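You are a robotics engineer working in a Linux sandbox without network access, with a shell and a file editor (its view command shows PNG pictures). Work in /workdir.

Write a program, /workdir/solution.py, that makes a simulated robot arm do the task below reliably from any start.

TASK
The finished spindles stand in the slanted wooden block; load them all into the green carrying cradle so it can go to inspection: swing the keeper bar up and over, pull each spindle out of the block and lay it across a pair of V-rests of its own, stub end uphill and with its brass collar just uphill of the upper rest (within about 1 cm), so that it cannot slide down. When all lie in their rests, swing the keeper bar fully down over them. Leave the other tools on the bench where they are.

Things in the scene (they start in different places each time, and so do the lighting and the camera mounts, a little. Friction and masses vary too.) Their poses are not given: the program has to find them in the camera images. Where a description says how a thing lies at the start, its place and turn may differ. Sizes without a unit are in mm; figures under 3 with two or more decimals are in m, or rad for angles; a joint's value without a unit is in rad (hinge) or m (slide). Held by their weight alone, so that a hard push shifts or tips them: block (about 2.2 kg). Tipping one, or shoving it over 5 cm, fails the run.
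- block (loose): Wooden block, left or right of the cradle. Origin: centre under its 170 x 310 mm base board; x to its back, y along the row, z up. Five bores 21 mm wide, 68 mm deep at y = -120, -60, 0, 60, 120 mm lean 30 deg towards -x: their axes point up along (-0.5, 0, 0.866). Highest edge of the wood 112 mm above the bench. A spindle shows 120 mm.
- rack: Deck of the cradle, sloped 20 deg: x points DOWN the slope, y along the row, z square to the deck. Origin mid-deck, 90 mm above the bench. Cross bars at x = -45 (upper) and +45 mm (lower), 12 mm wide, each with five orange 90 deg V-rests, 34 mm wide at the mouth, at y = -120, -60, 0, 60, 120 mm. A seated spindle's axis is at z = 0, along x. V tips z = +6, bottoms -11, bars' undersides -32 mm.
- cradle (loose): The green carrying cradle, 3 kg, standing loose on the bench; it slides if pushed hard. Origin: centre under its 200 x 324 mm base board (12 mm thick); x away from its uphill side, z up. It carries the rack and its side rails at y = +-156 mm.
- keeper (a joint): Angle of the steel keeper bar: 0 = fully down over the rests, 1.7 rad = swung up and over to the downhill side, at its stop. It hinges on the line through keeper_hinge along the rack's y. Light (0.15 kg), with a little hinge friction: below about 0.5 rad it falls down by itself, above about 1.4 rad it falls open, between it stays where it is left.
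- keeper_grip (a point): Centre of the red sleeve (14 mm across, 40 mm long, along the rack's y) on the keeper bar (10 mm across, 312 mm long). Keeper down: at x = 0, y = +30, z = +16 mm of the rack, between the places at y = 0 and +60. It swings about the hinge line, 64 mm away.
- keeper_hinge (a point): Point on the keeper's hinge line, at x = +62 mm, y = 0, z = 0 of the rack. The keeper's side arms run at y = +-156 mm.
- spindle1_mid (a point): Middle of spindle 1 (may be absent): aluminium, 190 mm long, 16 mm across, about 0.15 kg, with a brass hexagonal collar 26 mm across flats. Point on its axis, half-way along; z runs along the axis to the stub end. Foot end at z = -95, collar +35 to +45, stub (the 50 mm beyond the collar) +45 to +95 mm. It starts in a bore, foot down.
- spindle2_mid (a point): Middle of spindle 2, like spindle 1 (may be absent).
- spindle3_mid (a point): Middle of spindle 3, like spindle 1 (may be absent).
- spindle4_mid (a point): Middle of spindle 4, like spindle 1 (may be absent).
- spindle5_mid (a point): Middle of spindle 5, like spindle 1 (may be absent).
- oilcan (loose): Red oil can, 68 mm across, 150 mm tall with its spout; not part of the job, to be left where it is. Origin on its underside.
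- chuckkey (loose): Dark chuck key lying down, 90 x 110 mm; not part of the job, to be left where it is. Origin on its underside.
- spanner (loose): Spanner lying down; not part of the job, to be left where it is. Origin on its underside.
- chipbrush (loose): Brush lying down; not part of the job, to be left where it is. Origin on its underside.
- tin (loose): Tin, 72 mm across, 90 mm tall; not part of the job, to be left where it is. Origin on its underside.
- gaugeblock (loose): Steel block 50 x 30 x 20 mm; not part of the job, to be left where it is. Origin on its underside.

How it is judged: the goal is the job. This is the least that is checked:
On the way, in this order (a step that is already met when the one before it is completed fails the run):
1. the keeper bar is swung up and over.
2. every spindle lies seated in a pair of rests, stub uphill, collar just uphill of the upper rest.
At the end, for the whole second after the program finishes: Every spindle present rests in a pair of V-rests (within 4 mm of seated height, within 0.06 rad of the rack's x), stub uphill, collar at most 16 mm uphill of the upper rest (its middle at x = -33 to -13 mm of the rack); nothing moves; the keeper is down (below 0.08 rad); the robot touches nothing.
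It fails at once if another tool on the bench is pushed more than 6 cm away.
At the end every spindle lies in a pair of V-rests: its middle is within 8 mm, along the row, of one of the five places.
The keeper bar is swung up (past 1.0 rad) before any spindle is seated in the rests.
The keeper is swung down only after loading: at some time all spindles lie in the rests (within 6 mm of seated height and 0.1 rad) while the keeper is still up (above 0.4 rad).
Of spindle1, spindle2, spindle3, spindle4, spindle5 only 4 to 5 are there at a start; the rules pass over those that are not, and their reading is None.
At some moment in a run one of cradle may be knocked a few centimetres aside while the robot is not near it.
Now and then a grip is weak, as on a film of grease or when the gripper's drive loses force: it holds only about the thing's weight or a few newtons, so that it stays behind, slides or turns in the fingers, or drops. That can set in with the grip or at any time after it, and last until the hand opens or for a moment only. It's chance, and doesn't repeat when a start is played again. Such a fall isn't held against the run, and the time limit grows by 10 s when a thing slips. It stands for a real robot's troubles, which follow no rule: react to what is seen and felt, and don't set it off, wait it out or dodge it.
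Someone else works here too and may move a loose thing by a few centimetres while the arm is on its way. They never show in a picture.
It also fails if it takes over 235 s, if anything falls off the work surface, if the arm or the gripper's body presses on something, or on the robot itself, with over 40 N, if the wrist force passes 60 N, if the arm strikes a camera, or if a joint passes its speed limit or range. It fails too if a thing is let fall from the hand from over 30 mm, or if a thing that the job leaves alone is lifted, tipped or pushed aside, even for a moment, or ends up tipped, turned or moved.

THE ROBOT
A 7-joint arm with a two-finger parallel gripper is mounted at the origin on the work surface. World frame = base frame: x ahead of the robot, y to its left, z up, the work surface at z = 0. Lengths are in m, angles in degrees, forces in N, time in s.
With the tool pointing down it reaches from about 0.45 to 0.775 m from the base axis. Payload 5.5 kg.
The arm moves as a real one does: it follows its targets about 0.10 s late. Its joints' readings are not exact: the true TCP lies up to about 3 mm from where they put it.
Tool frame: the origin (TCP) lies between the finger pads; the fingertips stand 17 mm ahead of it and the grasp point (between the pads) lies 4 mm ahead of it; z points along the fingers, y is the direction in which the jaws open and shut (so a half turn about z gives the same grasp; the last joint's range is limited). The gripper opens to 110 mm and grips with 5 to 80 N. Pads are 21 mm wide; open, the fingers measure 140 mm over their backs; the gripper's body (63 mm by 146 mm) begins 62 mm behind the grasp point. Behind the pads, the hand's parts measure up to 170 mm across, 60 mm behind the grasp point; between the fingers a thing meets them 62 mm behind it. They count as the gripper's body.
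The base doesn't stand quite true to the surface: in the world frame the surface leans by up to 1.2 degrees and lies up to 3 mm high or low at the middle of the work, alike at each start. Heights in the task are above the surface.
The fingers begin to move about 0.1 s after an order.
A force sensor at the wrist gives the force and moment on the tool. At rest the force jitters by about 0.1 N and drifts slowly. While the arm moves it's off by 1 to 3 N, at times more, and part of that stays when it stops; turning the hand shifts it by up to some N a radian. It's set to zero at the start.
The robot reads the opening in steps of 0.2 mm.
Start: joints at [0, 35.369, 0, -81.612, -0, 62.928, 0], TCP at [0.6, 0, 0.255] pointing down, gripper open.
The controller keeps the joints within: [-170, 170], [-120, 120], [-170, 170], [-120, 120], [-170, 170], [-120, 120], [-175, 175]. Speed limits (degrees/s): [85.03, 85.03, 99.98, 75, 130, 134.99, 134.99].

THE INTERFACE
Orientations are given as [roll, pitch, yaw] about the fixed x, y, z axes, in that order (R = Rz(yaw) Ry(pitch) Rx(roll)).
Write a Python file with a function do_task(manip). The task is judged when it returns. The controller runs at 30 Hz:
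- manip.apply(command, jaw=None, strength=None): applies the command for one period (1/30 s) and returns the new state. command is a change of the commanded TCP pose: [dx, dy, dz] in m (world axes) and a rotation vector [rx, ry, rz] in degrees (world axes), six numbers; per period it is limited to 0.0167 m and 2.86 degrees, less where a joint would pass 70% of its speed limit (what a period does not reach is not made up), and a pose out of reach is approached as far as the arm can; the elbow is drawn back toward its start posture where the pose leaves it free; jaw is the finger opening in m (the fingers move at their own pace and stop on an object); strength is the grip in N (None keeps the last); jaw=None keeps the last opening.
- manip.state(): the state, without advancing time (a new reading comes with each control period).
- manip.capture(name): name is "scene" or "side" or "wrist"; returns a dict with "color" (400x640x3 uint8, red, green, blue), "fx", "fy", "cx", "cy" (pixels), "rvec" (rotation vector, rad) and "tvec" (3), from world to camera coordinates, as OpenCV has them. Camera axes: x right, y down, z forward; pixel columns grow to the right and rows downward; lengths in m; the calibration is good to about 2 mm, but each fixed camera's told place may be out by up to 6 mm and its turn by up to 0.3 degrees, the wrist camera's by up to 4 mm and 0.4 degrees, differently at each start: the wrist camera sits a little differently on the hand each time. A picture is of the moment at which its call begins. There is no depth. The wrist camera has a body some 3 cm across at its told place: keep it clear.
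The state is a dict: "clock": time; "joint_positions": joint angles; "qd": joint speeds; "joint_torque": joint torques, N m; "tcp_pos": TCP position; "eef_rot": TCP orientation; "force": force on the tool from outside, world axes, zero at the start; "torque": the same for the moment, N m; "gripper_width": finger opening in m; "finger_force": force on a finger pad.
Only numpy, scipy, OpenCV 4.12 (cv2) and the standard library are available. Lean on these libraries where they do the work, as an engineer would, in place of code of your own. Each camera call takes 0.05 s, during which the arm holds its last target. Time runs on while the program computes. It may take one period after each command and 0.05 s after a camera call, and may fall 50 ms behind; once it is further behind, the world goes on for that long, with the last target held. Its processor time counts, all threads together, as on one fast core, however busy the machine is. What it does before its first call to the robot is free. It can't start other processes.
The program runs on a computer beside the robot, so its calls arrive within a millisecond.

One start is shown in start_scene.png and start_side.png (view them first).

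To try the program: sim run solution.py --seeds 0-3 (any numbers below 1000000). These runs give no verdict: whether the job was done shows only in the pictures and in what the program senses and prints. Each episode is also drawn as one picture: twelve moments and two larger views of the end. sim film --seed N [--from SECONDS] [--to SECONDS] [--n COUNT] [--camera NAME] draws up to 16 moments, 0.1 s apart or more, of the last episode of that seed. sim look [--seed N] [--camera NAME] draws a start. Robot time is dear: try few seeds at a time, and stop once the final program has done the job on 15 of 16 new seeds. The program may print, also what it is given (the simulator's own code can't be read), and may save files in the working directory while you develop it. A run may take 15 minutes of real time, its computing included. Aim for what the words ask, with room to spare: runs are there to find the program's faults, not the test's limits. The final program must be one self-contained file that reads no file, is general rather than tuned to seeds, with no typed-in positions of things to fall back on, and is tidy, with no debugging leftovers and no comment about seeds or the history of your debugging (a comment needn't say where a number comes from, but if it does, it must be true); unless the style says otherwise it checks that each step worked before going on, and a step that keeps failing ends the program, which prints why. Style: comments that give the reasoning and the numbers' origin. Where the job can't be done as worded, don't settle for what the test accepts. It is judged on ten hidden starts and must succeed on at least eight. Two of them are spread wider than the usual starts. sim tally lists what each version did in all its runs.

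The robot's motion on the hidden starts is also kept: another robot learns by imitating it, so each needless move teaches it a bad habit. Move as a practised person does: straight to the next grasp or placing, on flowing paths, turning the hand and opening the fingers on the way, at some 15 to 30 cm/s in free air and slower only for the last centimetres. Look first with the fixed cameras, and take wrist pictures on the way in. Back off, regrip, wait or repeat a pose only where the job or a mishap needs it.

View /workdir/start_scene.png

View /workdir/start_side.png

```bash
cd /workdir; ls -la; sim --help; sim run --help; sim look --help; sim film --help; nproc; python3 -c "import cv2,scipy;print(cv2.__version__,scipy.__version__)"
```

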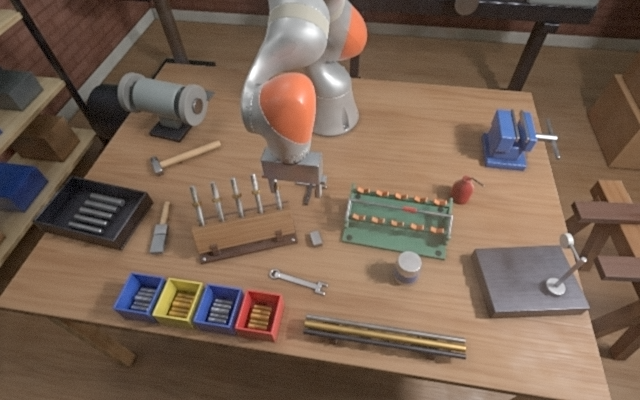

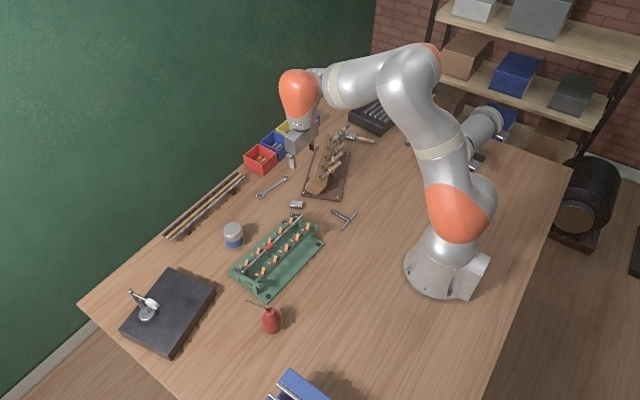

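```text
total 724
drwxr-xr-x  3 agent agent   4096 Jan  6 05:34 .
drwxr-xr-x 23 root  root    4096 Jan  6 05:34 ..
drwxr-xr-x  2 agent agent   4096 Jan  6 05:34 pics
-rw-r--r--  1 agent agent 375515 Jan  1  1970 start_scene.png
-rw-r--r--  1 agent agent 351932 Jan  1  1970 start_side.png
usage: sim [-h] {run,look,film,tally} ...

positional arguments:
  {run,look,film,tally}

options:
  -h, --help            show this help message and exit
usage: sim run [-h] [--seeds SEEDS] [--film] program

positional arguments:
  program

options:
  -h, --help     show this help message and exit
  --seeds SEEDS
  --film
usage: sim look [-h] [--seed SEED] [--camera CAMERA]

options:
  -h, --help       show this help message and exit
  --seed SEED
  --camera CAMERA
usage: sim film [-h] [--seed SEED] [--from START] [--to STOP] [--n N]
                [--camera CAMERA]

options:
  -h, --help       show this help message and exit
  --seed SEED
  --from START
  --to STOP
  --n N
  --camera CAMERA
4
4.12.0 1.16.1
```

```bash
cd /workdir; ls pics; for s in 0 1 2 3; do sim look --seed $s; done; sim look --seed 0 --camera wrist; ls pics; sim tally
```

```text
picture: /workdir/pics/look_1.png
picture: /workdir/pics/look_2.png
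picture: /workdir/pics/look_3.png
picture: /workdir/pics/look_4.png
picture: /workdir/pics/look_5.png
look_1.png
look_2.png
look_3.png
look_4.png
look_5.png
no runs yet
```

```bash
cd /workdir; python3 -c "
import cv2,numpy as np
I=[cv2.imread(f'pics/look_{i}.png') for i in range(1,6)]
print([i.shape for i in I])
cv2.imwrite('m.png',np.vstack([np.hstack(I[:2]),np.hstack(I[2:4])]))"
```

View /workdir/m.png

View /workdir/pics/look_5.png

```text
[(400, 640, 3), (400, 640, 3), (400, 640, 3), (400, 640, 3), (400, 640, 3)]
```

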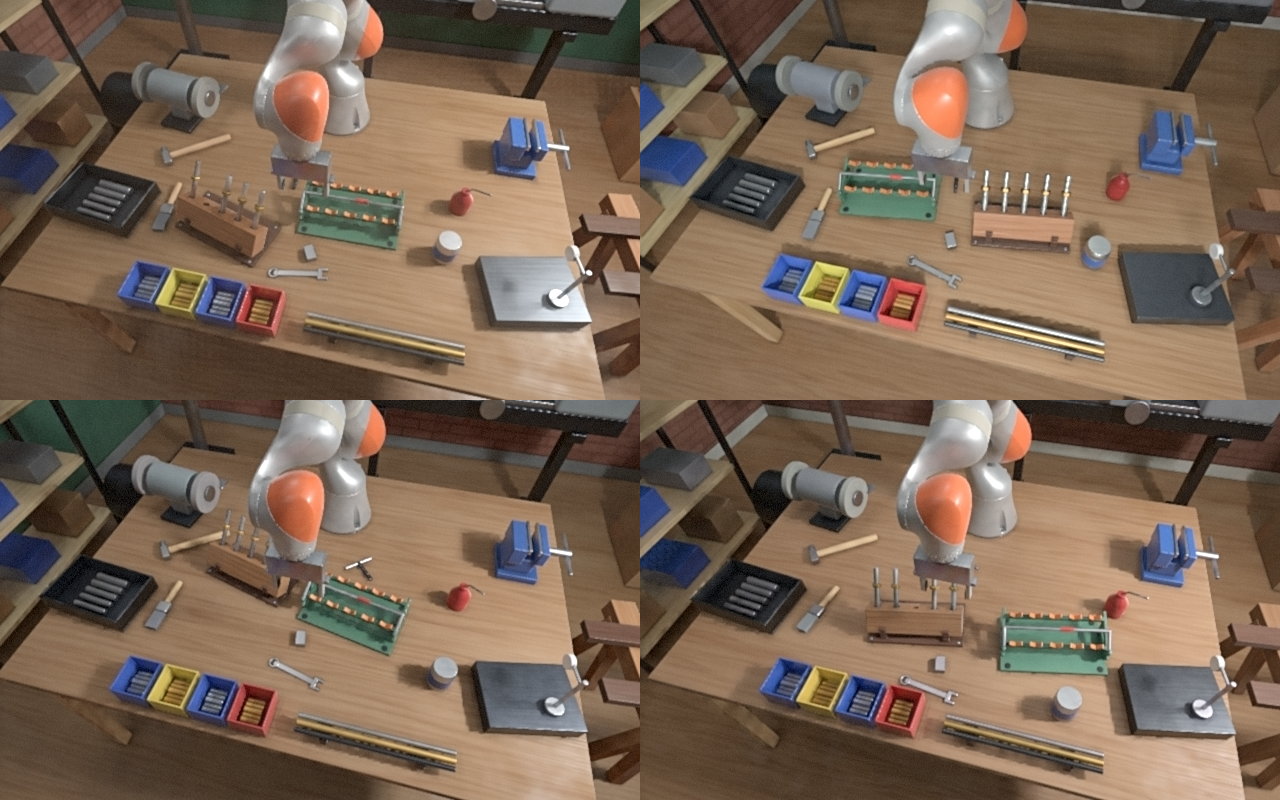

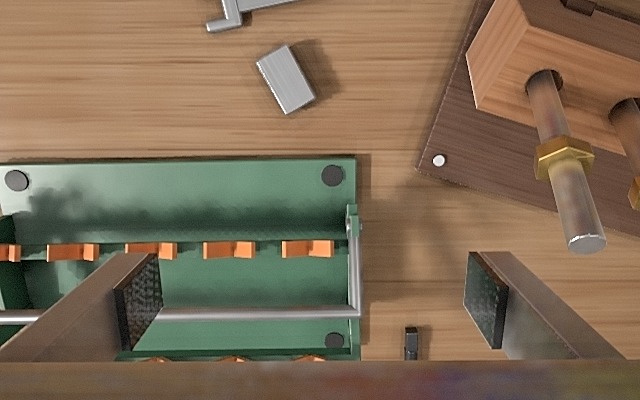

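```bash
cd /workdir; mkdir -p d; cat > cap.py <<'E'
import pickle,time,numpy as np,os
def do_task(m):
    s=m.state()
    c={n:m.capture(n) for n in("scene","side","wrist")}
    k=int(c['scene']['color'].astype(int).sum())
    pickle.dump((s,c),open(f'/workdir/d/start_{k}.pkl','wb'))
    print('key',k)
    print(s)
    import cv2
    for n,v in c.items():
        R=cv2.Rodrigues(np.array(v['rvec']))[0]
        print(n,v['fx'],v['fy'],v['cx'],v['cy'],(-R.T@v['tvec']).round(4),R.round(3).tolist())
E
time sim run cap.py --seeds 0-11 | tee cap.log | head -60; ls d
```

```text
seed 0: ran (1.45 s)
  peaks (forces smoothed over 0.04 s; joint_speed as a share of its limit): {'wrist_N': 0.02, 'joint_speed': 0.0}
  printed:
    key 78752903
    {'clock': 0.0, 'joint_positions': array([-9.50245664e-04,  3.53681627e+01,  1.82455907e-03, -8.16117258e+01,
           -1.02015734e-05,  6.29255069e+01,  1.78369772e-03]), 'qd': array([-0.05018012, -0.01413143, -0.05554362, -0.01118951,  0.01858639,
            0.0577347 , -0.01036525]), 'joint_torque': array([ 5.50156918e-02, -6.04727922e+01, -4.07736971e-01,  2.45017277e+01,
           -6.20956186e-01,  4.80006537e-02,  8.27273683e-03]), 'tcp_pos': array([6.00014185e-01, 7.53181238e-06, 2.54518090e-01]), 'eef_rot': array([1.79998950e+02, 9.46045963e-02, 1.79998757e+02]), 'force': array([0., 0., 0.]), 'torque': array([-0.00447118, -0.00289213, -0.00672537]), 'finger_force': 0.0, 'gripper_width': 0.110595}
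    scene 386.6217144620986 386.6217144620986 323.1745276571295 200.02066156994357 [1.2333 0.1916 1.0857] [[-0.21, 0.978, 0.003], [0.784, 0.171, -0.596], [-0.584, -0.123, -0.803]]
    side 395.20799641425833 395.20799641425833 306.3783265642589 200.7178801227285 [-0.0902  0.8713  1.2565] [[-0.815, -0.58, -0.012], [-0.428, 0.615, -0.662], [0.391, -0.534, -0.749]]
    wrist 414.92972985289964 414.92972985289964 325.6525699197989 193.0344416109828 [ 0.6662 -0.0052  0.375 ] [[0.0, -1.0, -0.0], [-0.965, -0.0, 0.262], [-0.262, 0.0, -0.965]]
seed 1: ran (1.45 s)
  peaks (forces smoothed over 0.04 s; joint_speed as a share of its limit): {'wrist_N': 0.02, 'joint_speed': 0.0}
  printed:
    key 82343923
    {'clock': 0.0, 'joint_positions': array([ 1.99636680e-04,  3.53692165e+01,  2.20945970e-04, -8.16128704e+01,
            3.14626057e-04,  6.29285484e+01, -4.89128712e-04]), 'qd': array([-0.04408903,  0.00133776,  0.0239265 ,  0.02484508,  0.02381503,
            0.02611718,  0.00156831]), 'joint_torque': array([ 5.61995470e-02, -6.04639832e+01, -4.03502160e-01,  2.45122138e+01,
           -6.13109234e-01,  5.13839296e-02,  8.13481147e-03]), 'tcp_pos': array([5.99989149e-01, 5.51581341e-06, 2.54499903e-01]), 'eef_rot': array([ 1.79999592e+02,  8.93647214e-02, -1.79999274e+02]), 'force': array([0., 0., 0.]), 'torque': array([ 0.00663666, -0.01518437,  0.00449245]), 'finger_force': 0.0, 'gripper_width': 0.110595}
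    scene 386.6217144620986 386.6217144620986 323.1745276571295 200.02066156994357 [1.2174 0.2123 1.0859] [[-0.229, 0.973, -0.015], [0.8, 0.179, -0.573], [-0.555, -0.143, -0.819]]
    side 395.20799641425833 395.20799641425833 306.3783265642589 200.7178801227285 [-0.0737  0.8687  1.2526] [[-0.826, -0.563, -0.01], [-0.418, 0.625, -0.66], [0.378, -0.541, -0.752]]
    wrist 414.92972985289964 414.92972985289964 325.6525699197989 193.0344416109828 [ 0.6662 -0.0052  0.375 ] [[0.0, -1.0, -0.0], [-0.965, -0.0, 0.262], [-0.262, 0.0, -0.965]]
seed 2: ran (1.45 s)
  peaks (forces smoothed over 0.04 s; joint_speed as a share of its limit): {'wrist_N': 0.02, 'joint_speed': 0.0}
  printed:
    key 74656878
    {'clock': 0.0, 'joint_positions': array([ 1.74737625e-03,  3.53692559e+01,  9.60503765e-04, -8.16118330e+01,
           -9.36418342e-04,  6.29294709e+01,  2.77199058e-04]), 'qd': array([ 0.01743933,  0.01795709,  0.00391557, -0.04155638,  0.01867301,
            0.00486353, -0.01130751]), 'joint_torque': array([ 5.48567739e-02, -6.04720689e+01, -4.16667917e-01,  2.45016316e+01,
           -6.18542864e-01,  4.85985085e-02, -1.25559714e-03]), 'tcp_pos': array([5.99992896e-01, 2.36454353e-05, 2.54505945e-01]), 'eef_rot': array([-1.79999722e+02,  8.94402049e-02, -1.79997321e+02]), 'force': array([0., 0., 0.]), 'torque': array([ 0.00167142,  0.0087199 , -0.00474919]), 'finger_force': 0.0, 'gripper_width': 0.110595}
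    scene 386.6217144620986 386.6217144620986 323.1745276571295 200.02066156994357 [1.2059 0.2178 1.0799] [[-0.24, 0.971, 0.009], [0.785, 0.2, -0.586], [-0.571, -0.133, -0.81]]
    side 395.20799641425833 395.20799641425833 306.3783265642589 200.7178801227285 [-0.0888  0.8796  1.2605] [[-0.802, -0.597, 0.002], [-0.446, 0.597, -0.667], [0.397, -0.536, -0.745]]
    wrist 414.92972985289964 414.92972985289964 325.6525699197989 193.0344416109828 [ 0.6662 -0.0052  0.375 ] [[0.0, -1.0, -0.0], [-0.965, -0.0, 0.262], [-0.262, 0.0, -0.965]]
seed 3: ran (1.45 s)
  peaks (forces smoothed over 0.04 s; joint_speed as a share of its limit): {'wrist_N': 0.02, 'joint_speed': 0.0}
  printed:
    key 80059585
    {'clock': 0.0, 'joint_positions': array([ 6.32127647e-04,  3.53690490e+01, -1.87991871e-04, -8.16119637e+01,
            1.86224569e-03,  6.29279425e+01,  6.39789677e-04]), 'qd': array([-0.00430333,  0.02617795, -0.02926683, -0.03185808, -0.00150739,
           -0.03084471, -0.01673947]), 'joint_torque': array([ 6.38002123e-02, -6.04683071e+01, -4.12068832e-01,  2.44935868e+01,
           -6.18771883e-01,  5.37114773e-02,  9.97328893e-03]), 'tcp_pos': array([5.99999365e-01, 1.25267811e-05, 2.54507309e-01]), 'eef_rot': array([1.79998448e+02, 9.10447946e-02, 1.79998992e+02]), 'force': array([0., 0., 0.]), 'torque': array([-0.00441698, -0.00614041, -0.00938975]), 'finger_force': 0.0, 'gripper_width': 0.110595}
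    scene 386.6217144620986 386.6217144620986 323.1745276571295 200.02066156994357 [1.2229 0.2176 1.0808] [[-0.249, 0.969, -0.007], [0.777, 0.195, -0.598], [-0.578, -0.154, -0.802]]
    side 395.20799641425833 395.20799641425833 306.3783265642589 200.7178801227285 [-0.0727  0.8818  1.2495] [[-0.813, -0.583, 0.001], [-0.441, 0.614, -0.654], [0.38, -0.532, -0.757]]
    wrist 414.92972985289964 414.92972985289964 325.6525699197989 193.0344416109828 [ 0.6662 -0.0052  0.375 ] [[0.0, -1.0, -0.0], [-0.965, -0.0, 0.262], [-0.262, 0.0, -0.965]]
seed 4: ran (1.45 s)
  peaks (forces smoothed over 0.04 s; joint_speed as a share of its limit): {'wrist_N': 0.02, 'joint_speed': 0.0}
  printed:
    key 75730059
    {'clock': 0.0, 'joint_positions': array([ 4.70624113e-04,  3.53692649e+01,  6.35796607e-04, -8.16110417e+01,
            5.54491008e-04,  6.29278642e+01, -1.85552004e-03]), 'qd': array([-0.02056965, -0.0153777 , -0.04016956, -0.00136578,  0.01446808,
           -0.01384427, -0.01684747]), 'joint_torque': array([ 5.80180391e-02, -6.04791981e+01, -4.15287929e-01,  2.45032471e+01,
           -6.22779209e-01,  6.01953871e-02, -3.38957801e-03]), 'tcp_pos': array([6.00006541e-01, 1.33318147e-05, 2.54510791e-01]), 'eef_rot': array([ 1.79999141e+02,  9.18293003e-02, -1.79997408e+02]), 'force': array([0., 0., 0.]), 'torque': array([ 0.01744068, -0.01252662,  0.0187293 ]), 'finger_force': 0.0, 'gripper_width': 0.110595}
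    scene 386.6217144620986 386.6217144620986 323.1745276571295 200.02066156994357 [1.2464 0.2082 1.0753] [[-0.235, 0.972, 0.009], [0.755, 0.188, -0.628], [-0.612, -0.141, -0.778]]
    side 395.20799641425833 395.20799641425833 306.3783265642589 200.7178801227285 [-0.0971  0.8802  1.2504] [[-0.811, -0.585, -0.019], [-0.426, 0.612, -0.667], [0.401, -0.533, -0.745]]
    wrist 414.92972985289964 414.92972985289964 325.6525699197989 193.0344416109828 [ 0.6662 -0.0052  0.375 ] [[0.0, -1.0, -0.0], [-0.965, -0.0, 0.262], [-0.262, 0.0, -0.965]]
seed 5: ran (1.45 s)
  peaks (forces smoothed over 0.04 s; joint_speed as a share of its limit): {'wrist_N': 0.02, 'joint_speed': 0.0}
  printed:
    key 86984960
    {'clock': 0.0, 'joint_positions': array([ 7.18754331e-04,  3.53680456e+01,  3.36802354e-04, -8.16137172e+01,
start_74656878.pkl
start_75115752.pkl
start_75129782.pkl
start_75730059.pkl
start_78752903.pkl
start_80059585.pkl
start_82343923.pkl
start_86984960.pkl

real	0m6.848s
user	0m0.024s
sys	0m0.008s
```

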